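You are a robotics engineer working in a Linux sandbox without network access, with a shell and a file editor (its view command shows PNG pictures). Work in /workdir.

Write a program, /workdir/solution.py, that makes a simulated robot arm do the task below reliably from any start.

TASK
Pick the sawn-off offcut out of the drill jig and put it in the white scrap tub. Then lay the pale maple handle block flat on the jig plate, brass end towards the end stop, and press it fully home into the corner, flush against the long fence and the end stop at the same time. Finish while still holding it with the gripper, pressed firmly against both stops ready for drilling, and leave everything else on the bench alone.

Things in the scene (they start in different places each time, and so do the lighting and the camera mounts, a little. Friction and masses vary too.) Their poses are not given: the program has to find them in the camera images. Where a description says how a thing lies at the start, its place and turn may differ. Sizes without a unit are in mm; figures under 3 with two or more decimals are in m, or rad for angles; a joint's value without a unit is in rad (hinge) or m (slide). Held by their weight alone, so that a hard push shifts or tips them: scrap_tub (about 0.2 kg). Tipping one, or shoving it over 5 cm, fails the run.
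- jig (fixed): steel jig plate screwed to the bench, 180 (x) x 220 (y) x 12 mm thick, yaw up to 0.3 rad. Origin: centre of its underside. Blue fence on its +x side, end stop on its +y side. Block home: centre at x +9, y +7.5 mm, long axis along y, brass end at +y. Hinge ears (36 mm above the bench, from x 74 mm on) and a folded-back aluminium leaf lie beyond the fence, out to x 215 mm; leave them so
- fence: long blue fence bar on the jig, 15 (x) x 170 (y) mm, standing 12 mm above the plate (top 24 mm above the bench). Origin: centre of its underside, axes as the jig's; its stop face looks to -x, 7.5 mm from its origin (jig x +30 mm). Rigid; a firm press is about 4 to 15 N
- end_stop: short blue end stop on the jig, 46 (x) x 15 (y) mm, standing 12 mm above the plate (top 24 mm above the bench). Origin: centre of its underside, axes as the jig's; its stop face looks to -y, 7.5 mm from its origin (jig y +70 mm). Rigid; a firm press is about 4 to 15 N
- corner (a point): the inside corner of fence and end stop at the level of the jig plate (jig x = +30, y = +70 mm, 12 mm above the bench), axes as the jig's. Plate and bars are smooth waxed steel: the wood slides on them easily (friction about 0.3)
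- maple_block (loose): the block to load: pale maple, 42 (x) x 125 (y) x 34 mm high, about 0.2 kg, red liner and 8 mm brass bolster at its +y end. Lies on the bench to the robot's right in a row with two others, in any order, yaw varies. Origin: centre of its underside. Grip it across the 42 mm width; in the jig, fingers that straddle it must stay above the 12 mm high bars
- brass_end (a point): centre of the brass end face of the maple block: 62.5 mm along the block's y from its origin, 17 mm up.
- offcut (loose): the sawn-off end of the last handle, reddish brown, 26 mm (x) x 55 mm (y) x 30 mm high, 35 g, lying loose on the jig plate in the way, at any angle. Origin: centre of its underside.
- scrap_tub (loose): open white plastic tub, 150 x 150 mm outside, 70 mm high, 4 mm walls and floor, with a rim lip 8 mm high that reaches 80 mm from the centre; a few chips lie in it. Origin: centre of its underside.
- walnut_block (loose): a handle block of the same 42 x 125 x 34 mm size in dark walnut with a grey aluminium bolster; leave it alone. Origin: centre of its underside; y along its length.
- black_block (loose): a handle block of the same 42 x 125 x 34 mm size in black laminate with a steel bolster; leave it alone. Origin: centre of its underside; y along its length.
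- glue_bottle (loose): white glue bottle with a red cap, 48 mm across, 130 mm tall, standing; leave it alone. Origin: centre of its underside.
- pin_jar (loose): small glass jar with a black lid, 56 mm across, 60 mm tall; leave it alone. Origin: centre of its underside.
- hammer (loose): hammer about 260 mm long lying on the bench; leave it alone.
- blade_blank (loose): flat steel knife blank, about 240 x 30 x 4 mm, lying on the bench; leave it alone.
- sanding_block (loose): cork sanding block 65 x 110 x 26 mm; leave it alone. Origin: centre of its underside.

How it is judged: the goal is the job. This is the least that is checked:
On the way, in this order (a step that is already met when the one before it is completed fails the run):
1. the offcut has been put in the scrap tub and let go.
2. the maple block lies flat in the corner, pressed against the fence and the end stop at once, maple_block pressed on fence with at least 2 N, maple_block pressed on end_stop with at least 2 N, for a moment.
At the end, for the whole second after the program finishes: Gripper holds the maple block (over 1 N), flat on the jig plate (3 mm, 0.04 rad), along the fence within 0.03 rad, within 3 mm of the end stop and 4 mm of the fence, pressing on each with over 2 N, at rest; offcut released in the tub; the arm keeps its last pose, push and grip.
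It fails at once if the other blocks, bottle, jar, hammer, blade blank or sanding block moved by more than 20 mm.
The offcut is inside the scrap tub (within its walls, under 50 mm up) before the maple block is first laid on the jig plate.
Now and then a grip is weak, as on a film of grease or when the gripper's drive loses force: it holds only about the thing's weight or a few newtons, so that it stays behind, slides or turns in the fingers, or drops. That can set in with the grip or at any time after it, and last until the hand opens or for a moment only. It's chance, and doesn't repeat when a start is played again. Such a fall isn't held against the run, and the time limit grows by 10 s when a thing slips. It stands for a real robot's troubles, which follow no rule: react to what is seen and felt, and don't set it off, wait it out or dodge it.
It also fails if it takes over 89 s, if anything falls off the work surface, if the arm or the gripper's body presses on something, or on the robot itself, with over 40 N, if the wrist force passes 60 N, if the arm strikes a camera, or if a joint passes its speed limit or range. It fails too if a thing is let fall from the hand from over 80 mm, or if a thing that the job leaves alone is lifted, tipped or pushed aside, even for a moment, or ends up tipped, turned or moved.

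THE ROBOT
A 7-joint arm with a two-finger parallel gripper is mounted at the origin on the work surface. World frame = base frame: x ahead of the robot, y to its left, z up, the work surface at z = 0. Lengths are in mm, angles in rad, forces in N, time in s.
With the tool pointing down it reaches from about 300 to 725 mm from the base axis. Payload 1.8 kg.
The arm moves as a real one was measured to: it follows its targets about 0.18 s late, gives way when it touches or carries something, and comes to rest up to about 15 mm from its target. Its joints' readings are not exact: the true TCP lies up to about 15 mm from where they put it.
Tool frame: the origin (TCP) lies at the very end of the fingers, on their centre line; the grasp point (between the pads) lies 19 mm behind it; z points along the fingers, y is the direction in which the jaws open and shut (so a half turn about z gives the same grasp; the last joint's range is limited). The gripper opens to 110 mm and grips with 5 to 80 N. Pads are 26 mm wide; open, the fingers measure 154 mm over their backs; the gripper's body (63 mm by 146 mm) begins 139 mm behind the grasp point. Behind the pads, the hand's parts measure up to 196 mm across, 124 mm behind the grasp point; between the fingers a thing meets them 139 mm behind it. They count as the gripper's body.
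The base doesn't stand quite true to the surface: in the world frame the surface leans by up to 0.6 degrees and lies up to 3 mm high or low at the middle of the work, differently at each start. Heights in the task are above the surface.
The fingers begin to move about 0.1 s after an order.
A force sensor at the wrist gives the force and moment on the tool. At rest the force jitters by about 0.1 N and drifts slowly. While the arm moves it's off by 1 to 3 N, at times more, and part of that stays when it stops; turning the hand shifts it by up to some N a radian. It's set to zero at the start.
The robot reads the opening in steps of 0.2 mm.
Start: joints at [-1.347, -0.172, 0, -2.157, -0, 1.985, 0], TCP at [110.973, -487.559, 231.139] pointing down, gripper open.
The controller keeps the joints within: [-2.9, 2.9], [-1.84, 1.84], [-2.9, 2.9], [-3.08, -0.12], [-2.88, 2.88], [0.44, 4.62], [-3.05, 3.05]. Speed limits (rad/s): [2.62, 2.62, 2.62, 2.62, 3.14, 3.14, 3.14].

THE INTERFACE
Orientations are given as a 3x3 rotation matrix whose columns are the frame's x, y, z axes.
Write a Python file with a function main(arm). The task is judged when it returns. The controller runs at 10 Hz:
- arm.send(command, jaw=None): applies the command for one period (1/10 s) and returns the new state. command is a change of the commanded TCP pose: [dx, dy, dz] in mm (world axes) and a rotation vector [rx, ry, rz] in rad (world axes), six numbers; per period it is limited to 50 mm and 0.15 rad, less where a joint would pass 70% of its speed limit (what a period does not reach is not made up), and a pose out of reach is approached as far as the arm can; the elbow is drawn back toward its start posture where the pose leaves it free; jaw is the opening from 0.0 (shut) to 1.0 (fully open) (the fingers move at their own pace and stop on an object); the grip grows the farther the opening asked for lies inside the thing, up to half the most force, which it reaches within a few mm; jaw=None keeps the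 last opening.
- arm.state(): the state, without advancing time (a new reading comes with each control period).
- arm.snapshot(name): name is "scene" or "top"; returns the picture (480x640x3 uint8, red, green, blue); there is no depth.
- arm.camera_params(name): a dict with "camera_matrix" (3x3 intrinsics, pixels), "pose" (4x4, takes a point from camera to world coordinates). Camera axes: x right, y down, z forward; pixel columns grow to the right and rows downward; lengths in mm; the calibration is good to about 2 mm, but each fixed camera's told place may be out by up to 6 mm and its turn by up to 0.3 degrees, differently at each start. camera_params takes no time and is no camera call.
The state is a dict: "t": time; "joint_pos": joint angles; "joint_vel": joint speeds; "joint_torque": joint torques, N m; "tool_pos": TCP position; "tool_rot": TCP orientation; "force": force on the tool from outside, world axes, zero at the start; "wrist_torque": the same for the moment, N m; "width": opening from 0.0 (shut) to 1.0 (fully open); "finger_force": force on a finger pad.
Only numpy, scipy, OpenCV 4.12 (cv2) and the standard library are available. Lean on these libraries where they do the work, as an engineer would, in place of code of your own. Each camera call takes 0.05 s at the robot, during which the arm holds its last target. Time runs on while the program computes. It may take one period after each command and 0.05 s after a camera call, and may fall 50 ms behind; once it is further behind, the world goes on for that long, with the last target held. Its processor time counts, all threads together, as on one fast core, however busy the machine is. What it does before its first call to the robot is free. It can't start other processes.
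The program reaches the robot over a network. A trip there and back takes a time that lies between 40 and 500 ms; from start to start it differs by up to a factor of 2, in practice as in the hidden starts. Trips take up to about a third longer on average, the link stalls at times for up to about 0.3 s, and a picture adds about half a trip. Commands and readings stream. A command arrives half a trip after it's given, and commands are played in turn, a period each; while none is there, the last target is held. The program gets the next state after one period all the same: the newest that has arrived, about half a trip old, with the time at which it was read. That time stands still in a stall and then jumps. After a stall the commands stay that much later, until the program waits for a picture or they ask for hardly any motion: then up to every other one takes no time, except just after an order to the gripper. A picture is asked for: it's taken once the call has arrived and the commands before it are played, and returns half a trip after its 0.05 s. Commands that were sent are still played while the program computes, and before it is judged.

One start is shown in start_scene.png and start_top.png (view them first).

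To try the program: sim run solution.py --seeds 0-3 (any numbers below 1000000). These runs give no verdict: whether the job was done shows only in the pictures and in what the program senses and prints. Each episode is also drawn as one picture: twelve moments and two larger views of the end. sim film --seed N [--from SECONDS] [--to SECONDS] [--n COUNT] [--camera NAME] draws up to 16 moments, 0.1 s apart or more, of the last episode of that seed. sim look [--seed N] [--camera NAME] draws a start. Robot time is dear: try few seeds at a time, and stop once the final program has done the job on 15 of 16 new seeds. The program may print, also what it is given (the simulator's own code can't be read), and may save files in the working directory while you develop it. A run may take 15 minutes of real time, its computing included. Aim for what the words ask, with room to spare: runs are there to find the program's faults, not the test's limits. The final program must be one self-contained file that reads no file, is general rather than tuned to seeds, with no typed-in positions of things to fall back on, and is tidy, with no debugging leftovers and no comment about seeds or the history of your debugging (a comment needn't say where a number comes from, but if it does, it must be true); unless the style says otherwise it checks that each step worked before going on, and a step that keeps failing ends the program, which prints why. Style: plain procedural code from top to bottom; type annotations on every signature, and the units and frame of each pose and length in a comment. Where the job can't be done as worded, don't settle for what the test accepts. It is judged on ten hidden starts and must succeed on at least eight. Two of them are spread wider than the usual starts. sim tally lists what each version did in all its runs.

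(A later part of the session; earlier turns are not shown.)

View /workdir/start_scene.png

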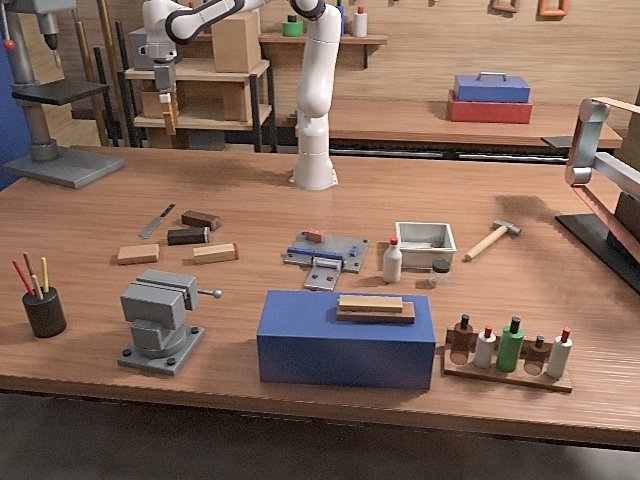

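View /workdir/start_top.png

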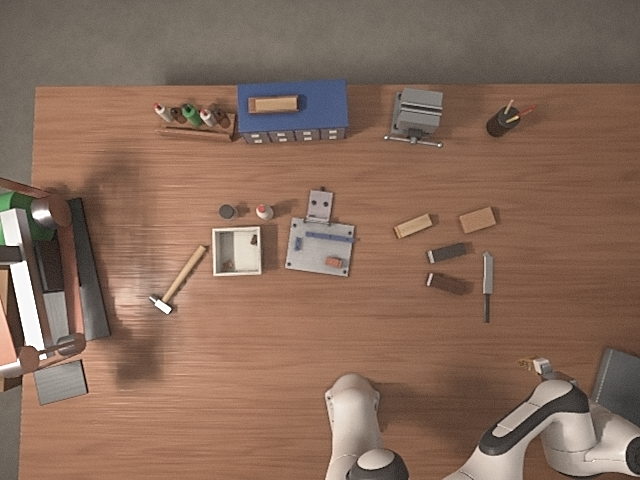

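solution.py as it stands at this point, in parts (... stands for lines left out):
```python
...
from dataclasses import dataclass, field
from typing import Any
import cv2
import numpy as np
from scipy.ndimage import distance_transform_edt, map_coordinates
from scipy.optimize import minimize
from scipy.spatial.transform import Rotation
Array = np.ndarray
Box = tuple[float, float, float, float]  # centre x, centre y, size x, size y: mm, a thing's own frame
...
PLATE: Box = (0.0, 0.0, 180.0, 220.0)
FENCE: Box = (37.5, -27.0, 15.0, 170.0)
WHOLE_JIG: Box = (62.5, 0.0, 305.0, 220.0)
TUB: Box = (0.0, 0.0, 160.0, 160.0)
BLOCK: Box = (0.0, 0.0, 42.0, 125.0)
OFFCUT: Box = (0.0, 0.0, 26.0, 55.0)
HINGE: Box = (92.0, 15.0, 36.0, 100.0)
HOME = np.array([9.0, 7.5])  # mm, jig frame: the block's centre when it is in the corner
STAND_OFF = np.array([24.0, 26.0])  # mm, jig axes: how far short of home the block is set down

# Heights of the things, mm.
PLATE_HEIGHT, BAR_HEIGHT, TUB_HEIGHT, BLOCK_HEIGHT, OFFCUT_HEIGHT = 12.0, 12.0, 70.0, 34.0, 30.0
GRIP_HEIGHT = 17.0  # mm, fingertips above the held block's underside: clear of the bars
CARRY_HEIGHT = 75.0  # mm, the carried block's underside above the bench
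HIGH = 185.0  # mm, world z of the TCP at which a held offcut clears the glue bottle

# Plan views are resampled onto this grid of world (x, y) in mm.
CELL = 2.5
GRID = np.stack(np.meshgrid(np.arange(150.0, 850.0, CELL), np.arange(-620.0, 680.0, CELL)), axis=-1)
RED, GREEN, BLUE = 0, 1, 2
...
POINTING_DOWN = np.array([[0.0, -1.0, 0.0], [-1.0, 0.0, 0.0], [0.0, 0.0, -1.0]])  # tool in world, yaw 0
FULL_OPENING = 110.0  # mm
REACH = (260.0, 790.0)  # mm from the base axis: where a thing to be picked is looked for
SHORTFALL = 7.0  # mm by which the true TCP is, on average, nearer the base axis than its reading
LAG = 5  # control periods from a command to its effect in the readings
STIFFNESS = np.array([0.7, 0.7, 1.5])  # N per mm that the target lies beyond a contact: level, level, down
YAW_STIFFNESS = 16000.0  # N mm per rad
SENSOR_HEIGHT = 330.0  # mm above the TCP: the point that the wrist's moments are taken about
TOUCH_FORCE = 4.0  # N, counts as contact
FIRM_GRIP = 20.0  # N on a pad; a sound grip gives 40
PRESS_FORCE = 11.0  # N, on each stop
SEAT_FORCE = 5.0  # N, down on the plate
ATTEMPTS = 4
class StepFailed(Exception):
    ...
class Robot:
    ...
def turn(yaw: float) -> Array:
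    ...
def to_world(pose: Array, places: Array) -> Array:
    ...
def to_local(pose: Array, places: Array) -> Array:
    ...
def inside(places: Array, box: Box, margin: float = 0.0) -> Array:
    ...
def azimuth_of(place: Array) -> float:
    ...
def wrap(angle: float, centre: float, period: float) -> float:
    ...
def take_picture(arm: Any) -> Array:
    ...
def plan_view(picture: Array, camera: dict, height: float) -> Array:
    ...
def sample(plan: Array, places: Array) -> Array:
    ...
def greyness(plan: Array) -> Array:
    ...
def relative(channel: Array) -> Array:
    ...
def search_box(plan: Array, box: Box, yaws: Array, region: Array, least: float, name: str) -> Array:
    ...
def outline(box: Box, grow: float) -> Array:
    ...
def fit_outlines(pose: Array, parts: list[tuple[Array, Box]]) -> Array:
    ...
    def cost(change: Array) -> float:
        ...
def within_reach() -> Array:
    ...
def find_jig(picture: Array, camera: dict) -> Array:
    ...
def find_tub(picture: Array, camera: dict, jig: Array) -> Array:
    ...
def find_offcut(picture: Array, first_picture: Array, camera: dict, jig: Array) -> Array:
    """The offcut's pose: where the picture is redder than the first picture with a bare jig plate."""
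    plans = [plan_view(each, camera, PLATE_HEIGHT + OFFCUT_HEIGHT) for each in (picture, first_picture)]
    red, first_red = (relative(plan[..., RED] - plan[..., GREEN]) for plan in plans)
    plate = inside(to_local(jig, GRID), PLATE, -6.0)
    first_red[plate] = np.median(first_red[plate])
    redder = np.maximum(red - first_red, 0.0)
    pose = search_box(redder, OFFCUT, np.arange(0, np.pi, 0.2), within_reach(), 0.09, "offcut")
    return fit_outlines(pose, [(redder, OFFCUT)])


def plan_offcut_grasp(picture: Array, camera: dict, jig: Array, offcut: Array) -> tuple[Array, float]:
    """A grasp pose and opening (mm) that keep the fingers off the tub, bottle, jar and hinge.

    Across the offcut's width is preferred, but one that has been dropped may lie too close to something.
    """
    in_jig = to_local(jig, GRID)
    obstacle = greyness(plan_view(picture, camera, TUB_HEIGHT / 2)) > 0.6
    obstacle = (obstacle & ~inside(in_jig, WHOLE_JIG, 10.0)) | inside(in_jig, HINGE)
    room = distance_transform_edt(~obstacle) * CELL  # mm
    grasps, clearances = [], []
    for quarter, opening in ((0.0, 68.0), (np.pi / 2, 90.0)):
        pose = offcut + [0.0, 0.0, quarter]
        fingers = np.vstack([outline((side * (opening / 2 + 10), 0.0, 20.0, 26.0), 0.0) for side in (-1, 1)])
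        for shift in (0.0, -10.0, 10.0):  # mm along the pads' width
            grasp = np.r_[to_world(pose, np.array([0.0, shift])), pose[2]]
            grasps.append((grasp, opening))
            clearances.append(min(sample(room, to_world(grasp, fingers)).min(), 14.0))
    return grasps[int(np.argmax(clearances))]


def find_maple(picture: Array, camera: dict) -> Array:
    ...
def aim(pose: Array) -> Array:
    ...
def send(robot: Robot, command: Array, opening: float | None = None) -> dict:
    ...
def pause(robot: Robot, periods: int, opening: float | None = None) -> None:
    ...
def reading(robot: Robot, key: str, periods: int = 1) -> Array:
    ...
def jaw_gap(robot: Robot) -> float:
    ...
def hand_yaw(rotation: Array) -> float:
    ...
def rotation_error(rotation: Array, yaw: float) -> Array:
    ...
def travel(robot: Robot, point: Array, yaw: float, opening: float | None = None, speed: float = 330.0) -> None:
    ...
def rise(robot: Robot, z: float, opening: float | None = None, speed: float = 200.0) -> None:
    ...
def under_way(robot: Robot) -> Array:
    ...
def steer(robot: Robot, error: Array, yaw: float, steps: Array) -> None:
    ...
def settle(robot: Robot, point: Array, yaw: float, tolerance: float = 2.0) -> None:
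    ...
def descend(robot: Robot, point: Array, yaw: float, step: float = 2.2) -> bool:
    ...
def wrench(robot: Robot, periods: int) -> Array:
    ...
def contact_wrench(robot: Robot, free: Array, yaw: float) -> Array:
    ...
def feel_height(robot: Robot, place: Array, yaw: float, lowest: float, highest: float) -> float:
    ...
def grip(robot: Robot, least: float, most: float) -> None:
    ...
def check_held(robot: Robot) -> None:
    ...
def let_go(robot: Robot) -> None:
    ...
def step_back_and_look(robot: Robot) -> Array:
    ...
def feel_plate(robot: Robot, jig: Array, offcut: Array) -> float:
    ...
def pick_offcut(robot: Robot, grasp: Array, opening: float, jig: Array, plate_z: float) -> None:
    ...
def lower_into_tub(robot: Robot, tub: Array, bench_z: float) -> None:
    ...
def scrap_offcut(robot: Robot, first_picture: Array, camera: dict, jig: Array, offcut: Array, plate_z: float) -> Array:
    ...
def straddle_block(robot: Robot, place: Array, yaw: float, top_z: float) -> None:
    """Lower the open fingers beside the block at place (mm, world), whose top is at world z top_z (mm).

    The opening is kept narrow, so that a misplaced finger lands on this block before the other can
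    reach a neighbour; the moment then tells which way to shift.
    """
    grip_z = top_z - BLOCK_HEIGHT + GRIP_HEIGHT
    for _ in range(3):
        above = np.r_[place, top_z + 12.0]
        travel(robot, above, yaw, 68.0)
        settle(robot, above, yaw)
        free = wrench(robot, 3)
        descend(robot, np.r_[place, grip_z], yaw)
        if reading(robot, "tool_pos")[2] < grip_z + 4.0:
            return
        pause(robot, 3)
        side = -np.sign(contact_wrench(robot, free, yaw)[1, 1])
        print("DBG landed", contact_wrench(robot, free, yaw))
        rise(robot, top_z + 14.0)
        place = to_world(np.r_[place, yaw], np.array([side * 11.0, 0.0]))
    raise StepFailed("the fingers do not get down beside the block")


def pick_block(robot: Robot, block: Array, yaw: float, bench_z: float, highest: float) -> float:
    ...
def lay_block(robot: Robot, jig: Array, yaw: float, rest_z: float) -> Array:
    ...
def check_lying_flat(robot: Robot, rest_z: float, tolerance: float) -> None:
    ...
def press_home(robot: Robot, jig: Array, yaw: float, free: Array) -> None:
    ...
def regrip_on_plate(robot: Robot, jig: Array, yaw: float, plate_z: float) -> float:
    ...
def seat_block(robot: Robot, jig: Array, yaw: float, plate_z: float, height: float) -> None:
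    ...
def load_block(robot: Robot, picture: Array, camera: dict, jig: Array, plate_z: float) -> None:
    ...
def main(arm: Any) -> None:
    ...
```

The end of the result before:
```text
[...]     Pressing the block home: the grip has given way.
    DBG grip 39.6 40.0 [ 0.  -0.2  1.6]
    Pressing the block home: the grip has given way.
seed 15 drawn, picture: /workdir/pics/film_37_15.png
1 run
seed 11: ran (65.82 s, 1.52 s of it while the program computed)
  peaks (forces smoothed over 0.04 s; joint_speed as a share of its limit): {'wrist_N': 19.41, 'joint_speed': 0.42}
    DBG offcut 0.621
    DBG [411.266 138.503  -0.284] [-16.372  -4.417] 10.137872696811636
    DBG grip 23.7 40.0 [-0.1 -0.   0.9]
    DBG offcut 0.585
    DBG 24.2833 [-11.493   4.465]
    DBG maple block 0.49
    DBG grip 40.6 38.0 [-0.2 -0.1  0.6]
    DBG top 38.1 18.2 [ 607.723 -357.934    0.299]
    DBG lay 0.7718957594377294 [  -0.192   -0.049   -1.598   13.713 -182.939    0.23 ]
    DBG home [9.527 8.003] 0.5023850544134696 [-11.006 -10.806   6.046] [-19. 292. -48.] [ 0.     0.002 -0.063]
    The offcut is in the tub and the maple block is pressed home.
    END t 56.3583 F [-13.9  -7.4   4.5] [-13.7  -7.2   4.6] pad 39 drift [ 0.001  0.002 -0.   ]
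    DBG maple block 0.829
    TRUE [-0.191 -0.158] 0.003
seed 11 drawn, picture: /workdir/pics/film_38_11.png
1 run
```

```bash
cd /workdir; python3 - <<'E'
import pickle,numpy as np,cv2
from solution import *
rows=[]
for k,i in ((13,2),(13,4),(17,2)):
    log,pics,c,top,sc=pickle.load(open(f'data/run{k}.pkl','rb'));a,b=[np.mean(pics[n:n+2],0).astype(np.float32) for n in (0,i)]
    j=find_jig(a,c);o=find_offcut(b,a,c,j);g=plan_offcut_grasp(b,c,j,o);print(o,g)
    A,B=plan_view(a,c,42),plan_view(b,c,42)
    u=((o[:2]-GRID[0,0])/CELL).astype(int);sl=np.s_[u[1]-45:u[1]+45,u[0]-45:u[0]+45]
    d=B-A; gg=lambda x:cv2.cvtColor(np.clip(128+x*4,0,255).astype(np.uint8),cv2.COLOR_GRAY2BGR)
    ims=[np.clip(B,0,255).astype(np.uint8)[...,::-1].copy(),gg(d[...,0]-d[...,1]),gg(d[...,0]*.6),gg(2*(d[...,0]-2*d[...,1]+d[...,2]))]
    ims=[cv2.resize(x[sl],None,fx=5,fy=5,interpolation=cv2.INTER_CUBIC) for x in ims]
    pts=(to_world(o,np.array([[1,1],[1,-1],[-1,-1],[-1,1]])*[13,27.5])-GRID[0,0])/CELL-u+45.5
    cv2.polylines(ims[0],[(pts*5).astype(np.int32)],True,(0,255,0))
    rows.append(np.hstack(ims)); print(B[u[1],u[0]],A[u[1],u[0]])
cv2.imwrite('pics/v.png',np.vstack(rows))
E
```

View /workdir/pics/v.png

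```text
DBG jig 0.304
DBG offcut 0.102
[4.42010572e+02 2.12121327e+02 2.84832475e-01] (array([4.42010572e+02, 2.12121327e+02, 2.84832475e-01]), 68.0)
[167.13023  118.233955  97.13428 ] [161.73062 119.23638  95.78245]
DBG jig 0.304
DBG offcut 0.101
[459.41529294 183.77031279   2.92106919] (array([459.41529294, 183.77031279,   2.92106919]), 68.0)
[176.13269 128.66455 110.08066] [165.11624  122.09003   99.106384]
DBG jig 0.294
DBG offcut 0.326
[5.85699485e+02 2.01817243e+02 5.08057689e-01] (array([5.85699485e+02, 2.01817243e+02, 5.08057689e-01]), 68.0)
[210.16135 139.62674 114.73466] [180.02081 136.01495 109.12127]
```

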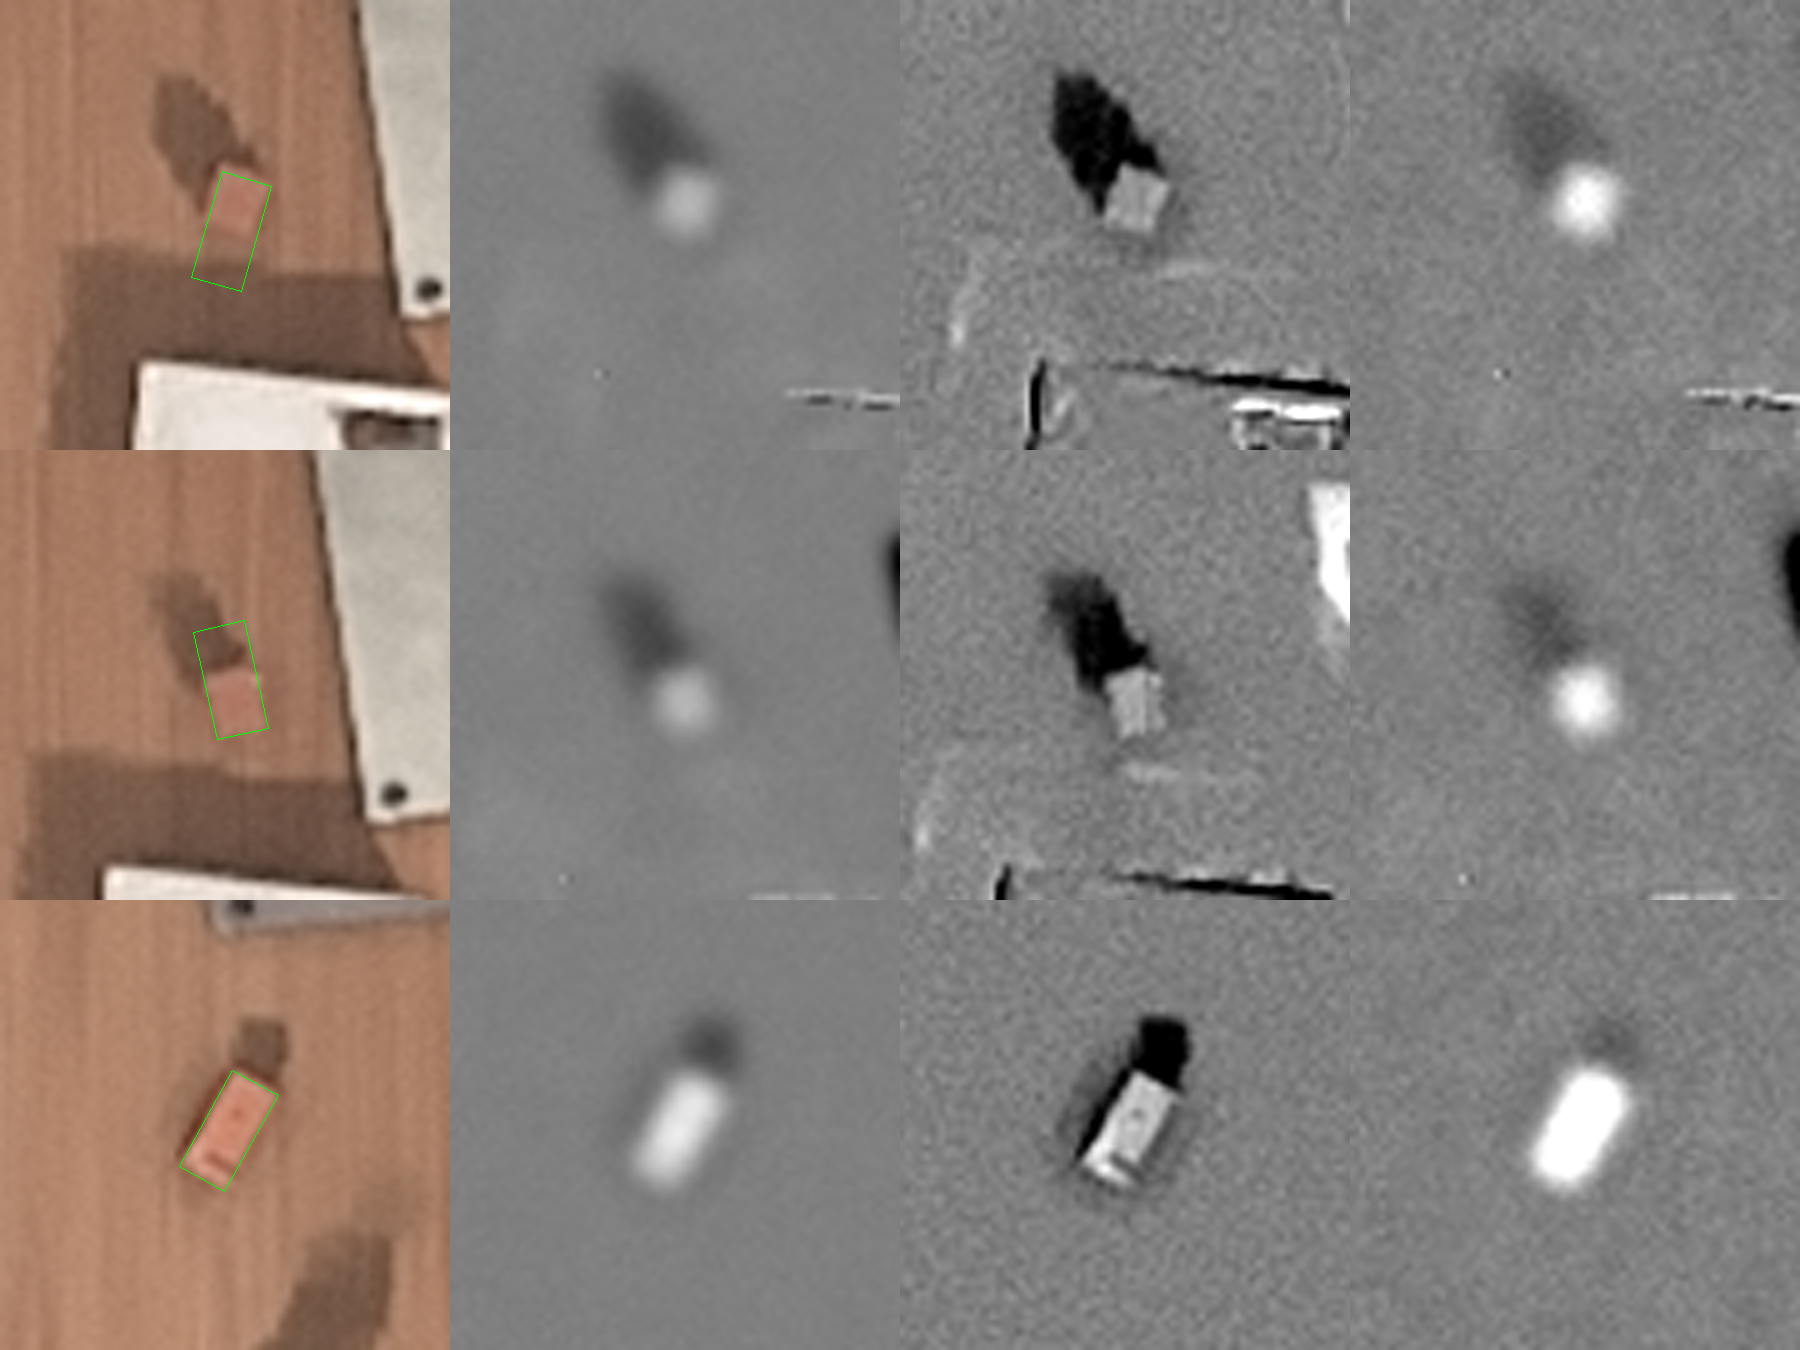

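```bash
cd /workdir; python3 - <<'E'
s=open('solution.py').read()
def rep(a,b):
    global s
    assert a in s,a
    s=s.replace(a,b)
rep("""within_reach(), 0.09, "offcut")
    return fit_outlines(pose, [(redder, OFFCUT)])""","""within_reach(), 0.05, "offcut")
    pose = fit_outlines(pose, [(redder, OFFCUT)])
    # Standing on end or partly hidden, it fills only part of the outline: take the middle of what shows.
    near = inside(to_local(pose, GRID), OFFCUT, 6.0)
    pose[:2] = GRID[near & (redder > 0.5 * np.percentile(redder[near], 95))].mean(axis=0)
    return pose""")
rep("""    obstacle = greyness(plan_view(picture, camera, TUB_HEIGHT / 2)) > 0.6
    obstacle = (obstacle & ~inside(in_jig, WHOLE_JIG, 10.0)) | inside(in_jig, HINGE)
    room = distance_transform_edt(~obstacle) * CELL  # mm
""","""    tall = (greyness(plan_view(picture, camera, TUB_HEIGHT / 2)) > 0.6) & ~inside(in_jig, WHOLE_JIG, 10.0)
    # Free distance in mm; tall things need more, as the fingers thicken upwards.
    room = np.minimum(CELL * distance_transform_edt(~tall) - 15.0,
                      CELL * distance_transform_edt(~inside(in_jig, HINGE)))
""")
rep("""        pause(robot, 3)
        side =""","""        send(robot, np.array([0.0, 0.0, -7.0, 0.0, 0.0, 0.0]))  # lean on it, for a clear moment
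        pause(robot, LAG + 2)
        side =""")
rep("GRIP_HEIGHT = 17.0","GRIP_HEIGHT = 17.5")
open('dbg.py','w').write(s)
s=''.join(l for l in s.splitlines(True) if '"DBG' not in l)
open('solution.py','w').write(s)
E
cat solution.py; awk 'length>120' solution.py
```

```text
"""Clear the offcut from the drill jig, then press the maple block into the jig's corner.

The top camera gives places and turns in plan; heights and the corner itself are found by touch.

Units: mm, rad, N, s; moments in N mm. "World" is the robot's base frame. A "pose" is the array
(x mm, y mm, yaw rad) of a thing's origin in the world. A "point" is (x, y, z) mm of the TCP in the
world. The hand always points down; at hand yaw 0 its jaws open along world x.
"""
from dataclasses import dataclass, field
from typing import Any

import cv2
import numpy as np
from scipy.ndimage import distance_transform_edt, map_coordinates
from scipy.optimize import minimize
from scipy.spatial.transform import Rotation

Array = np.ndarray
Box = tuple[float, float, float, float]  # centre x, centre y, size x, size y: mm, a thing's own frame

# Outlines in plan: mm, each in its thing's own frame (the fence and the jig's parts in the jig's).
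PLATE: Box = (0.0, 0.0, 180.0, 220.0)
FENCE: Box = (37.5, -27.0, 15.0, 170.0)
WHOLE_JIG: Box = (62.5, 0.0, 305.0, 220.0)
TUB: Box = (0.0, 0.0, 160.0, 160.0)
BLOCK: Box = (0.0, 0.0, 42.0, 125.0)
OFFCUT: Box = (0.0, 0.0, 26.0, 55.0)
HINGE: Box = (92.0, 15.0, 36.0, 100.0)
HOME = np.array([9.0, 7.5])  # mm, jig frame: the block's centre when it is in the corner
STAND_OFF = np.array([24.0, 26.0])  # mm, jig axes: how far short of home the block is set down

# Heights of the things, mm.
PLATE_HEIGHT, BAR_HEIGHT, TUB_HEIGHT, BLOCK_HEIGHT, OFFCUT_HEIGHT = 12.0, 12.0, 70.0, 34.0, 30.0
GRIP_HEIGHT = 17.5  # mm, fingertips above the held block's underside: clear of the bars
CARRY_HEIGHT = 75.0  # mm, the carried block's underside above the bench
HIGH = 185.0  # mm, world z of the TCP at which a held offcut clears the glue bottle

# Plan views are resampled onto this grid of world (x, y) in mm.
CELL = 2.5
GRID = np.stack(np.meshgrid(np.arange(150.0, 850.0, CELL), np.arange(-620.0, 680.0, CELL)), axis=-1)
RED, GREEN, BLUE = 0, 1, 2

# The arm.
POINTING_DOWN = np.array([[0.0, -1.0, 0.0], [-1.0, 0.0, 0.0], [0.0, 0.0, -1.0]])  # tool in world, yaw 0
FULL_OPENING = 110.0  # mm
REACH = (260.0, 790.0)  # mm from the base axis: where a thing to be picked is looked for
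SHORTFALL = 7.0  # mm by which the true TCP is, on average, nearer the base axis than its reading
LAG = 5  # control periods from a command to its effect in the readings
STIFFNESS = np.array([0.7, 0.7, 1.5])  # N per mm that the target lies beyond a contact: level, level, down
YAW_STIFFNESS = 16000.0  # N mm per rad
SENSOR_HEIGHT = 330.0  # mm above the TCP: the point that the wrist's moments are taken about
TOUCH_FORCE = 4.0  # N, counts as contact
FIRM_GRIP = 20.0  # N on a pad; a sound grip gives 40
PRESS_FORCE = 11.0  # N, on each stop
SEAT_FORCE = 5.0  # N, down on the plate
ATTEMPTS = 4


class StepFailed(Exception):
    """A step did not work; the message says why."""


@dataclass
class Robot:
    """The robot's interface and what has been commanded through it."""
    arm: Any
    point: Array  # commanded TCP position: mm, world
    rotation: Array  # commanded TCP orientation: 3x3, world
    sent: list[Array] = field(default_factory=list)  # every command so far: mm and rad, world
    states: list[dict] = field(default_factory=list)  # every reading so far


# ---------------------------------------------------------------- geometry

def turn(yaw: float) -> Array:
    """3x3 rotation by yaw (rad) about z."""
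    return Rotation.from_euler("z", yaw).as_matrix()


def to_world(pose: Array, places: Array) -> Array:
    """(x, y) in mm from the frame of the thing at pose into the world."""
    return np.asarray(places) @ turn(pose[2])[:2, :2].T + pose[:2]


def to_local(pose: Array, places: Array) -> Array:
    """(x, y) in mm from the world into the frame of the thing at pose."""
    return (np.asarray(places) - pose[:2]) @ turn(pose[2])[:2, :2]


def inside(places: Array, box: Box, margin: float = 0.0) -> Array:
    """Which (x, y) lie in the box grown by margin; all mm, in the box's frame."""
    return np.all(np.abs(places - box[:2]) <= np.array(box[2:]) / 2 + margin, axis=-1)


def azimuth_of(place: Array) -> float:
    """Bearing (rad) of a world (x, y, ...) in mm, seen from the base axis."""
    return float(np.arctan2(place[1], place[0]))


def wrap(angle: float, centre: float, period: float) -> float:
    """The equivalent of angle that lies nearest to centre; all rad."""
    return centre + (angle - centre + period / 2) % period - period / 2


# ---------------------------------------------------------------- seeing

def take_picture(arm: Any) -> Array:
    """The mean of two top pictures, to lower the noise."""
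    return np.mean([arm.snapshot("top") for _ in range(2)], axis=0).astype(np.float32)


def plan_view(picture: Array, camera: dict, height: float) -> Array:
    """The picture resampled onto GRID, true to scale at the given world z (mm)."""
    x0, y0 = GRID[0, 0]
    cell_to_world = np.array([[CELL, 0, x0], [0, CELL, y0], [0, 0, height], [0, 0, 1]])
    homography = camera["camera_matrix"] @ np.linalg.inv(camera["pose"])[:3] @ cell_to_world
    return cv2.warpPerspective(picture, homography, GRID.shape[1::-1],
                               flags=cv2.INTER_CUBIC | cv2.WARP_INVERSE_MAP, borderMode=cv2.BORDER_REPLICATE)


def sample(plan: Array, places: Array) -> Array:
    """Values of a one-channel plan view at world (x, y) in mm."""
    cells = (places - GRID[0, 0]) / CELL
    return map_coordinates(plan, [cells[..., 1], cells[..., 0]], order=1, mode="nearest")


def greyness(plan: Array) -> Array:
    """Colour scale that shadows hardly change: the bench is 0, grey and white about 1, blue more."""
    tint = (plan[..., BLUE] - plan[..., RED]) / (cv2.GaussianBlur(plan.mean(axis=2), (0, 0), 1.0) + 20)
    return 1.0 - relative(tint)


def relative(channel: Array) -> Array:
    """A channel of a plan view as a multiple of the bench's value."""
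    return channel / np.median(channel)


def search_box(plan: Array, box: Box, yaws: Array, region: Array, least: float, name: str) -> Array:
    """Rough pose at which the box is most above the plan's values along all four of its sides.

    The box's centre must lie in region (a mask on GRID), and its weakest side's contrast reach least.
    """
    band = 11.0  # mm, width of the strip along each side
    coarse = cv2.blur(plan, (3, 3))[::2, ::2].copy()
    mask = region[::2, ::2].astype(np.uint8)
    half = int((np.hypot(*box[2:]) / 2 + band) / (2 * CELL)) + 1
    ticks = np.arange(-half, half + 1) * 2 * CELL
    offsets = np.stack(np.meshgrid(ticks, ticks), axis=-1)  # mm, world axes
    size_x, size_y = box[2:]
    parts = [(0.0, 0.0, size_x, size_y)]
    parts += [(side * (size_x + band) / 2, 0.0, band, size_y) for side in (-1, 1)]
    parts += [(0.0, side * (size_y + band) / 2, size_x, band) for side in (-1, 1)]
    best, best_contrast = None, least
    for yaw in yaws:
        local = to_local(np.array([0.0, 0.0, yaw]), offsets)
        kernels = [inside(local, part).astype(np.float32) for part in parts]
        body, *sides = [cv2.filter2D(coarse, -1, kernel / kernel.sum()) for kernel in kernels]
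        _, contrast, _, (column, row) = cv2.minMaxLoc(body - np.max(sides, axis=0), mask)
        if contrast > best_contrast:
            centre = np.r_[GRID[2 * row, 2 * column], yaw]
            best, best_contrast = np.r_[to_world(centre, -np.array(box[:2])), yaw], contrast
    if best is None:
        raise StepFailed(f"the {name} is not to be seen")
    return best


def outline(box: Box, grow: float) -> Array:
    """(x, y) along the box's four sides, grow outside them; mm, in the box's frame."""
    half_x, half_y = box[2] / 2, box[3] / 2
    xs, ys = (np.linspace(3 - half, half - 3, int(half)) for half in (half_x, half_y))
    sides = [np.c_[xs, np.full_like(xs, side * (half_y + grow))] for side in (-1, 1)]
    sides += [np.c_[np.full_like(ys, side * (half_x + grow)), ys] for side in (-1, 1)]
    return np.vstack(sides) + box[:2]


def fit_outlines(pose: Array, parts: list[tuple[Array, Box]]) -> Array:
    """Refine a pose so that each box's outline lies on the falling edge in its plan view."""
    edges = [(cv2.GaussianBlur(plan, (0, 0), 0.8), outline(box, -3.0), outline(box, 3.0)) for plan, box in parts]
    scale = np.array([2.0, 2.0, 0.03])  # mm, mm, rad: the search's first steps

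    def cost(change: Array) -> float:
        trial = pose + change * scale
        return sum(np.sum(sample(plan, to_world(trial, outer)) - sample(plan, to_world(trial, inner)))
                   for plan, inner, outer in edges)

    options = {"initial_simplex": np.vstack([np.zeros(3), np.eye(3)]), "xatol": 0.03, "fatol": np.inf}
    return pose + scale * minimize(cost, np.zeros(3), method="Nelder-Mead", options=options).x


def within_reach() -> Array:
    """Mask on GRID of the places the hand can get to."""
    radius = np.linalg.norm(GRID, axis=-1)
    return (radius > REACH[0]) & (radius < REACH[1])


def find_jig(picture: Array, camera: dict) -> Array:
    """The jig's pose, from its blue fence and the edges of its grey plate."""
    blue = np.maximum(greyness(plan_view(picture, camera, PLATE_HEIGHT + BAR_HEIGHT)), 0.85)
    grey = np.minimum(greyness(plan_view(picture, camera, PLATE_HEIGHT)), 1.0)
    pose = search_box(blue, FENCE, np.arange(-0.6, 0.61, 0.06), within_reach(), 0.1, "jig")
    return fit_outlines(pose, [(grey, PLATE), (blue, FENCE)])


def find_tub(picture: Array, camera: dict, jig: Array) -> Array:
    """The tub's pose, from its white rim."""
    plan = plan_view(picture, camera, TUB_HEIGHT)
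    region = within_reach() & ~inside(to_local(jig, GRID), WHOLE_JIG, 50.0)
    pose = search_box(greyness(plan), TUB, np.arange(-0.8, 0.8, 0.13), region, 0.15, "tub")
    return fit_outlines(pose, [(relative(plan[..., BLUE]), TUB)])


def find_offcut(picture: Array, first_picture: Array, camera: dict, jig: Array) -> Array:
    """The offcut's pose: where the picture is redder than the first picture with a bare jig plate."""
    plans = [plan_view(each, camera, PLATE_HEIGHT + OFFCUT_HEIGHT) for each in (picture, first_picture)]
    red, first_red = (relative(plan[..., RED] - plan[..., GREEN]) for plan in plans)
    plate = inside(to_local(jig, GRID), PLATE, -6.0)
    first_red[plate] = np.median(first_red[plate])
    redder = np.maximum(red - first_red, 0.0)
    pose = search_box(redder, OFFCUT, np.arange(0, np.pi, 0.2), within_reach(), 0.05, "offcut")
    pose = fit_outlines(pose, [(redder, OFFCUT)])
    # Standing on end or partly hidden, it fills only part of the outline: take the middle of what shows.
    near = inside(to_local(pose, GRID), OFFCUT, 6.0)
    pose[:2] = GRID[near & (redder > 0.5 * np.percentile(redder[near], 95))].mean(axis=0)
    return pose


def plan_offcut_grasp(picture: Array, camera: dict, jig: Array, offcut: Array) -> tuple[Array, float]:
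    """A grasp pose and opening (mm) that keep the fingers off the tub, bottle, jar and hinge.

    Across the offcut's width is preferred, but one that has been dropped may lie too close to something.
    """
    in_jig = to_local(jig, GRID)
    tall = (greyness(plan_view(picture, camera, TUB_HEIGHT / 2)) > 0.6) & ~inside(in_jig, WHOLE_JIG, 10.0)
    # Free distance in mm; tall things need more, as the fingers thicken upwards.
    room = np.minimum(CELL * distance_transform_edt(~tall) - 15.0,
                      CELL * distance_transform_edt(~inside(in_jig, HINGE)))
    grasps, clearances = [], []
    for quarter, opening in ((0.0, 68.0), (np.pi / 2, 90.0)):
        pose = offcut + [0.0, 0.0, quarter]
        fingers = np.vstack([outline((side * (opening / 2 + 10), 0.0, 20.0, 26.0), 0.0) for side in (-1, 1)])
        for shift in (0.0, -10.0, 10.0):  # mm along the pads' width
            grasp = np.r_[to_world(pose, np.array([0.0, shift])), pose[2]]
            grasps.append((grasp, opening))
            clearances.append(min(sample(room, to_world(grasp, fingers)).min(), 14.0))
    return grasps[int(np.argmax(clearances))]


def find_maple(picture: Array, camera: dict) -> Array:
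    """The maple block's pose, its +y towards the brass end."""
    plan = plan_view(picture, camera, BLOCK_HEIGHT)
    bright, yellow = relative(plan[..., GREEN]), relative(plan[..., GREEN] - plan[..., BLUE])
    pale_wood = np.minimum(bright, yellow)
    pose = search_box(pale_wood, BLOCK, np.arange(0, np.pi, 0.1), within_reach(), 0.08, "maple block")
    pose = fit_outlines(pose, [(yellow, BLOCK), (pale_wood, BLOCK)])
    # The red liner is a dark line about 10 mm inside the brass end.
    strip = np.stack(np.meshgrid(np.arange(-14.0, 15.0, 2.0), np.arange(44.0, 57.0, 2.0)), axis=-1)  # mm, block frame
    ahead, behind = (sample(bright, to_world(pose, side * strip)).mean(axis=1).min() for side in (1, -1))
    pose[2] = wrap(pose[2] + (np.pi if behind < ahead else 0.0), 0.0, 2 * np.pi)
    return pose


# ---------------------------------------------------------------- moving

def aim(pose: Array) -> Array:
    """A pose seen by the camera, shifted to where the arm's readings put the TCP when it is there."""
    return np.r_[pose[:2] * (1.0 + SHORTFALL / np.linalg.norm(pose[:2])), pose[2]]


def send(robot: Robot, command: Array, opening: float | None = None) -> dict:
    """Send one period's change of the target (mm and rad, world) and opening (mm); return the reading."""
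    robot.point = robot.point + command[:3]
    robot.rotation = Rotation.from_rotvec(command[3:]).as_matrix() @ robot.rotation
    robot.sent.append(command)
    robot.states.append(robot.arm.send(command, None if opening is None else opening / FULL_OPENING))
    return robot.states[-1]


def pause(robot: Robot, periods: int, opening: float | None = None) -> None:
    """Hold the target, with the jaws going to opening (mm) if given."""
    for _ in range(periods):
        send(robot, np.zeros(6), opening)


def reading(robot: Robot, key: str, periods: int = 1) -> Array:
    """The mean of the latest readings of one quantity."""
    return np.mean([state[key] for state in robot.states[-periods:]], axis=0)


def jaw_gap(robot: Robot) -> float:
    """The opening in mm."""
    return float(reading(robot, "width")) * FULL_OPENING


def hand_yaw(rotation: Array) -> float:
    """Hand yaw (rad, world) of a tool orientation, in the range the last joint can serve."""
    return wrap(np.arctan2(-rotation[1, 1], -rotation[0, 1]), np.pi / 2, 2 * np.pi)


def rotation_error(rotation: Array, yaw: float) -> Array:
    """Rotation vector (rad, world) from a tool orientation to pointing down at the hand yaw (rad)."""
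    return Rotation.from_matrix(turn(yaw) @ POINTING_DOWN @ rotation.T).as_rotvec()


def travel(robot: Robot, point: Array, yaw: float, opening: float | None = None, speed: float = 330.0) -> None:
    """Sweep the target smoothly round the base to point (mm, world) and hand yaw (rad); speed in mm/s."""
    start = np.array([np.hypot(*robot.point[:2]), azimuth_of(robot.point), robot.point[2], hand_yaw(robot.rotation)])
< truncated lines 307-367 >
...as two rows in world axes."""
    return np.array([reading(robot, "force", periods), 1000.0 * reading(robot, "wrist_torque", periods)])


def contact_wrench(robot: Robot, free: Array, yaw: float) -> Array:
    """Force (N) and moment about the TCP (N mm) beyond the free wrench, in axes turned by yaw (rad)."""
    force, moment = (wrench(robot, 2) - free) @ turn(yaw)
    return np.array([force, moment + np.cross([0.0, 0.0, SENSOR_HEIGHT], force)])


def feel_height(robot: Robot, place: Array, yaw: float, lowest: float, highest: float) -> float:
    """Touch the fingertips down at place (mm, world) and hand yaw (rad); back off and return the world z (mm).

    The surface must lie between the world heights lowest and highest (mm).
    """
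    above = np.r_[place, highest + 6.0]
    travel(robot, above, yaw)
    settle(robot, above, yaw, 4.0)
    if not descend(robot, np.r_[place, lowest - 5.0], yaw):
        raise StepFailed(f"there is nothing to touch at {place.round()}")
    height = float(reading(robot, "tool_pos")[2])
    rise(robot, height + 14.0)
    return height


def grip(robot: Robot, least: float, most: float) -> None:
    """Shut the jaws firmly on a thing between least and most (mm) wide; a weak grip is taken again."""
    for _ in range(ATTEMPTS):
        pause(robot, 4, 0.0)
        for _ in range(10):
            pause(robot, 1)
            if reading(robot, "finger_force", 3) > 1.5 * FIRM_GRIP:
                break
        if not least < jaw_gap(robot) < most:
            raise StepFailed(f"the jaws shut to {jaw_gap(robot):.0f} mm")
        if reading(robot, "finger_force") > FIRM_GRIP:
            return
        print("The grip is weak; taking it again.")
        pause(robot, 6, jaw_gap(robot) + 20.0)
    raise StepFailed("the grip stays weak")


def check_held(robot: Robot) -> None:
    """Fail if the jaws have shut on nothing."""
    if jaw_gap(robot) < 6.0:
        raise StepFailed("it slipped out of the fingers")


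def let_go(robot: Robot) -> None:
    """Take any push off the arm, then open the jaws clear of what they hold."""
    pause(robot, 1)
    excess = robot.point - reading(robot, "tool_pos")  # mm, world
    if np.linalg.norm(excess) > 8.0:
        for _ in range(3):
            send(robot, np.r_[-excess, rotation_error(robot.rotation, hand_yaw(reading(robot, "tool_rot")))] / 3)
        pause(robot, 2)
    pause(robot, 5, min(jaw_gap(robot) + 22.0, FULL_OPENING))


def step_back_and_look(robot: Robot) -> Array:
    """Rise, go back to the start pose, out of the top camera's way, and take a picture."""
    start = robot.states[0]
    rise(robot, HIGH, speed=300.0)
    travel(robot, start["tool_pos"], hand_yaw(start["tool_rot"]))
    pause(robot, 2)
    return take_picture(robot.arm)


# ---------------------------------------------------------------- the offcut

def feel_plate(robot: Robot, jig: Array, offcut: Array) -> float:
    """World z (mm) of the plate's top as the arm reads it, touched well away from the offcut."""
    spots = to_world(jig, np.array([[-30.0, -60.0], [-35.0, 35.0], [-45.0, -15.0], [-10.0, -70.0]]))  # mm, world
    beyond = np.maximum(np.abs(to_local(offcut, spots)) - np.array(OFFCUT[2:]) / 2, 0.0)
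    spot = spots[np.argmax(np.linalg.norm(beyond, axis=1))]
    travel(robot, np.r_[spot, 120.0], jig[2], 0.0)
    height = feel_height(robot, spot, jig[2], PLATE_HEIGHT - 22.0, PLATE_HEIGHT + 18.0)
    if height > PLATE_HEIGHT + 20.0:
        raise StepFailed("the fingers met something other than the jig plate")
    rise(robot, height + 55.0)
    return height


def pick_offcut(robot: Robot, grasp: Array, opening: float, jig: Array, plate_z: float) -> None:
    """Grip the offcut at the grasp pose from opening (mm) and lift it; plate_z is the plate's world z (mm)."""
    on_plate = inside(to_local(jig, grasp[:2]), PLATE)
    grip_z = plate_z + BAR_HEIGHT + 3.0 if on_plate else plate_z
    yaw = wrap(grasp[2], azimuth_of(grasp) + 0.4, np.pi)
    above = np.r_[grasp[:2], plate_z + (45.0 if on_plate else TUB_HEIGHT + 5.0)]
    travel(robot, np.r_[grasp[:2], robot.point[2]], yaw, opening)
    travel(robot, above, yaw)
    settle(robot, above, yaw, 3.0)
    descend(robot, np.r_[grasp[:2], grip_z], yaw, 3.0)
    if reading(robot, "tool_pos")[2] > plate_z + 25.0:
        raise StepFailed("a finger landed on something")
    grip(robot, 18.0, 62.0)
    rise(robot, HIGH)
    pause(robot, 2)
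    check_held(robot)


def lower_into_tub(robot: Robot, tub: Array, bench_z: float) -> None:
    """Carry the held offcut to just above the tub's floor; bench_z is the bench's world z (mm)."""
    yaw = max(hand_yaw(robot.rotation), azimuth_of(tub) - 1.1)  # rad, within the last joint's range
    travel(robot, np.r_[tub[:2], HIGH], yaw)
    check_held(robot)
    travel(robot, np.r_[tub[:2], bench_z + 65.0], yaw, speed=200.0)
    pause(robot, LAG)
    descend(robot, np.r_[tub[:2], bench_z + 34.0], yaw, 3.0)


def scrap_offcut(robot: Robot, first_picture: Array, camera: dict, jig: Array, offcut: Array, plate_z: float) -> Array:
    """Move the offcut to the tub until it is seen to lie there; return the picture that shows it."""
    picture = first_picture
    tub = find_tub(picture, camera, jig)
    for _ in range(ATTEMPTS):
        try:
            grasp, opening = plan_offcut_grasp(picture, camera, jig, offcut)
            pick_offcut(robot, aim(grasp), opening, aim(jig), plate_z)
            lower_into_tub(robot, aim(tub), plate_z - PLATE_HEIGHT)
        except StepFailed as failure:
            print(f"Moving the offcut: {failure}.")
        let_go(robot)
        picture = step_back_and_look(robot)
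        tub = find_tub(picture, camera, jig)
        offcut = find_offcut(picture, first_picture, camera, jig)
        if inside(to_local(tub, offcut[:2]), TUB, -14.0):
            return picture
    raise StepFailed(f"the offcut is not in the tub after {ATTEMPTS} attempts")


# ---------------------------------------------------------------- the maple block

def straddle_block(robot: Robot, place: Array, yaw: float, top_z: float) -> None:
    """Lower the open fingers beside the block at place (mm, world), whose top is at world z top_z (mm).

    The opening is kept narrow, so that a misplaced finger lands on this block before the other can
    reach a neighbour; the moment then tells which way to shift.
    """
    grip_z = top_z - BLOCK_HEIGHT + GRIP_HEIGHT
    for _ in range(3):
        above = np.r_[place, top_z + 12.0]
        travel(robot, above, yaw, 68.0)
        settle(robot, above, yaw)
        free = wrench(robot, 3)
        descend(robot, np.r_[place, grip_z], yaw)
        if reading(robot, "tool_pos")[2] < grip_z + 4.0:
            return
        send(robot, np.array([0.0, 0.0, -7.0, 0.0, 0.0, 0.0]))  # lean on it, for a clear moment
        pause(robot, LAG + 2)
        side = -np.sign(contact_wrench(robot, free, yaw)[1, 1])
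        rise(robot, top_z + 14.0)
        place = to_world(np.r_[place, yaw], np.array([side * 11.0, 0.0]))
    raise StepFailed("the fingers do not get down beside the block")


def pick_block(robot: Robot, block: Array, yaw: float, bench_z: float, highest: float) -> float:
    """Grip the block at hand yaw (rad) and lift it; return the fingertips' height (mm) above its underside.

    bench_z is the bench's world z; the block's underside lies at most highest above the bench (both mm).
    """
    # With the fingertips parted, one of them is still well on the block's top when the aim is off.
    travel(robot, np.r_[block[:2], 120.0], yaw, 24.0)
    level_top = bench_z + BLOCK_HEIGHT
    top_z = feel_height(robot, block[:2], yaw, level_top - 12.0, level_top + highest + 12.0)
    straddle_block(robot, block[:2], yaw, top_z)
    grip(robot, BLOCK[2] - 6.5, BLOCK[2] + 4.0)
    height = float(reading(robot, "tool_pos")[2]) - (top_z - BLOCK_HEIGHT)
    rise(robot, bench_z + CARRY_HEIGHT + GRIP_HEIGHT, speed=120.0)
    pause(robot, LAG)
    check_held(robot)
    return height


def lay_block(robot: Robot, jig: Array, yaw: float, rest_z: float) -> Array:
    """Set the held block down short of both stops; return the wrist's wrench with the block hanging free.

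    yaw is the hand's (rad); rest_z is the TCP's world z (mm) when the block lies flat on the plate.
    """
    place = to_world(jig, HOME - STAND_OFF)
    above = np.r_[place, robot.point[2]]
    travel(robot, above, yaw, speed=250.0)
    pause(robot, LAG + 2)
    check_held(robot)
    free = wrench(robot, 3)
    if not descend(robot, np.r_[place, rest_z + 4.0], yaw, 4.5):
        descend(robot, np.r_[place, rest_z - 5.0], yaw)
    check_held(robot)
    return free


def check_lying_flat(robot: Robot, rest_z: float, tolerance: float) -> None:
    """Fail unless the block is firmly held with the TCP within tolerance of world z rest_z (both mm)."""
    if reading(robot, "finger_force") < FIRM_GRIP or jaw_gap(robot) < BLOCK[2] - 6.5:
        raise StepFailed("the grip has given way")
    if abs(reading(robot, "tool_pos")[2] - rest_z) > tolerance:
        raise StepFailed("the block has slid or turned in the fingers")


def press_home(robot: Robot, jig: Array, yaw: float, free: Array) -> None:
    """Slide the block to the fence, then along it to the end stop, and leave it pressed on both.

    yaw is the hand's (rad); free is the wrist's wrench with the block off the jig.
    """
    axes = turn(jig[2])
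    start = reading(robot, "tool_pos")
    at_fence, flush, at_stop, steady = False, False, False, 0
    for _ in range(180):
        check_lying_flat(robot, start[2], 2.5)
        force, moment = contact_wrench(robot, free, jig[2])  # jig axes
        here = reading(robot, "tool_pos")
        if np.any(to_local(jig, here[:2]) > HOME + 28.0):
            raise StepFailed("the hand slides on without meeting the stops")
        balanced = abs(moment[2]) < -force[0] * 22.0  # the fence's push acts within 22 mm of the grip
        at_fence = at_fence or -force[0] > 0.4 * PRESS_FORCE
        flush = flush or (balanced and -force[0] > 0.55 * PRESS_FORCE)
        at_stop = at_stop or (flush and -force[1] > 0.65 * PRESS_FORCE)
        # The press on the fence is eased while the block slides along it, to keep the friction low.
        wanted = np.array([-PRESS_FORCE * (0.55 if flush and not at_stop else 1.0), -PRESS_FORCE, SEAT_FORCE])
        error = (force - wanted) / STIFFNESS  # mm, jig axes
        if at_fence:
            # Yielding to the moment brings the block flush along the fence.
            yaw = hand_yaw(reading(robot, "tool_rot")) + moment[2] / YAW_STIFFNESS
        if not flush:
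            error[1] = (start - here) @ axes[:, 1]
        still = np.abs(reading(robot, "tool_pos", 5) - here).max() < 0.3
        upright = np.abs(rotation_error(reading(robot, "tool_rot"), yaw)[:2]).max() < 0.014
        home = at_stop and still and balanced and upright and np.abs(force - wanted).max() < 2.0
        steady = steady + 1 if home else 0
        if steady >= 12:
            if abs(wrap(yaw - jig[2], 0.0, np.pi)) > 0.2:
                raise StepFailed("the block is askew to the fence")
            return
        if steady > 5:
            pause(robot, 1)
        else:
            steer(robot, axes @ error, yaw, np.full(3, 2.2))
    raise StepFailed("the press does not settle")


def regrip_on_plate(robot: Robot, jig: Array, yaw: float, plate_z: float) -> float:
    """Let the block settle flat on the plate and grip it afresh; return the TCP's world z (mm).

    yaw is the hand's (rad) and plate_z the plate's world z (mm).
    """
    check_held(robot)
    let_go(robot)
    here = to_local(jig, reading(robot, "tool_pos")[:2])  # mm, jig frame
    place = to_world(jig, np.array([here[0], min(here[1], HOME[1] - 8.0)]))
    above = np.r_[place, max(reading(robot, "tool_pos")[2], plate_z + GRIP_HEIGHT + 8.0)]
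    travel(robot, above, yaw)
    settle(robot, above, yaw)
    if descend(robot, np.r_[place, plate_z + GRIP_HEIGHT], yaw):
        raise StepFailed("a finger landed on something")
    grip(robot, BLOCK[2] - 6.5, BLOCK[2] + 4.0)
    return float(reading(robot, "tool_pos")[2])


def seat_block(robot: Robot, jig: Array, yaw: float, plate_z: float, height: float) -> None:
    """Lay the held block in the jig and press it home, gripping it afresh if it shifts in the fingers.

    yaw is the hand's (rad), plate_z the plate's world z, height the fingertips' above the block's underside (mm).
    """
    rest_z = plate_z + height
    free = lay_block(robot, jig, yaw, rest_z)
    for attempt in range(3):
        if attempt > 0:
            rest_z = regrip_on_plate(robot, jig, yaw, plate_z)
        try:
            check_lying_flat(robot, rest_z, 1.8)
            if rest_z < plate_z + BAR_HEIGHT + 2.0:
                raise StepFailed("the fingers would meet the fence")
            press_home(robot, jig, yaw, free)
            return
        except StepFailed as failure:
            print(f"Pressing the block home: {failure}.")
    raise StepFailed("the block does not go home")


def load_block(robot: Robot, picture: Array, camera: dict, jig: Array, plate_z: float) -> None:
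    """Fetch the maple block and press it home, looking for it again whenever it is lost."""
    for attempt in range(ATTEMPTS):
        if attempt > 0:
            picture = step_back_and_look(robot)
        block = find_maple(picture, camera)
        # Half a turn of the hand (rad) where the last joint could not follow the block round otherwise.
        flip = 0.0 if max(azimuth_of(block) - 1.2, -1.4) < block[2] else np.pi
        yaw = wrap(block[2] + flip, np.pi / 2, 2 * np.pi)
        highest = 0.0 if attempt == 0 else BLOCK_HEIGHT  # mm: once dropped, it may lie on something
        try:
            height = pick_block(robot, aim(block), yaw, plate_z - PLATE_HEIGHT, highest)
            seat_block(robot, aim(jig), jig[2] + flip, plate_z, height)
            return
        except StepFailed as failure:
            print(f"Loading the block: {failure}.")
        let_go(robot)
    raise StepFailed(f"the block is not home after {ATTEMPTS} attempts")


def main(arm: Any) -> None:
    """Do the job, or print why it had to be given up."""
    state = arm.state()
    robot = Robot(arm, state["tool_pos"].copy(), state["tool_rot"].copy(), states=[state])
    camera = arm.camera_params("top")
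    try:
        picture = take_picture(arm)
        jig = find_jig(picture, camera)
        offcut = find_offcut(picture, picture, camera, jig)
        plate_z = feel_plate(robot, aim(jig), aim(offcut))
        picture = scrap_offcut(robot, picture, camera, jig, offcut, plate_z)
        load_block(robot, picture, camera, jig, plate_z)
    except StepFailed as failure:
        print(f"Giving up: {failure}.")
        return
    print("The offcut is in the tub and the maple block is pressed home.")
    periods = int(max(3 + 10 * length / speed, length / 29.0, abs(change[3]) / 0.085, abs(change[3] - change[1]) / 0.11)) + 1
```

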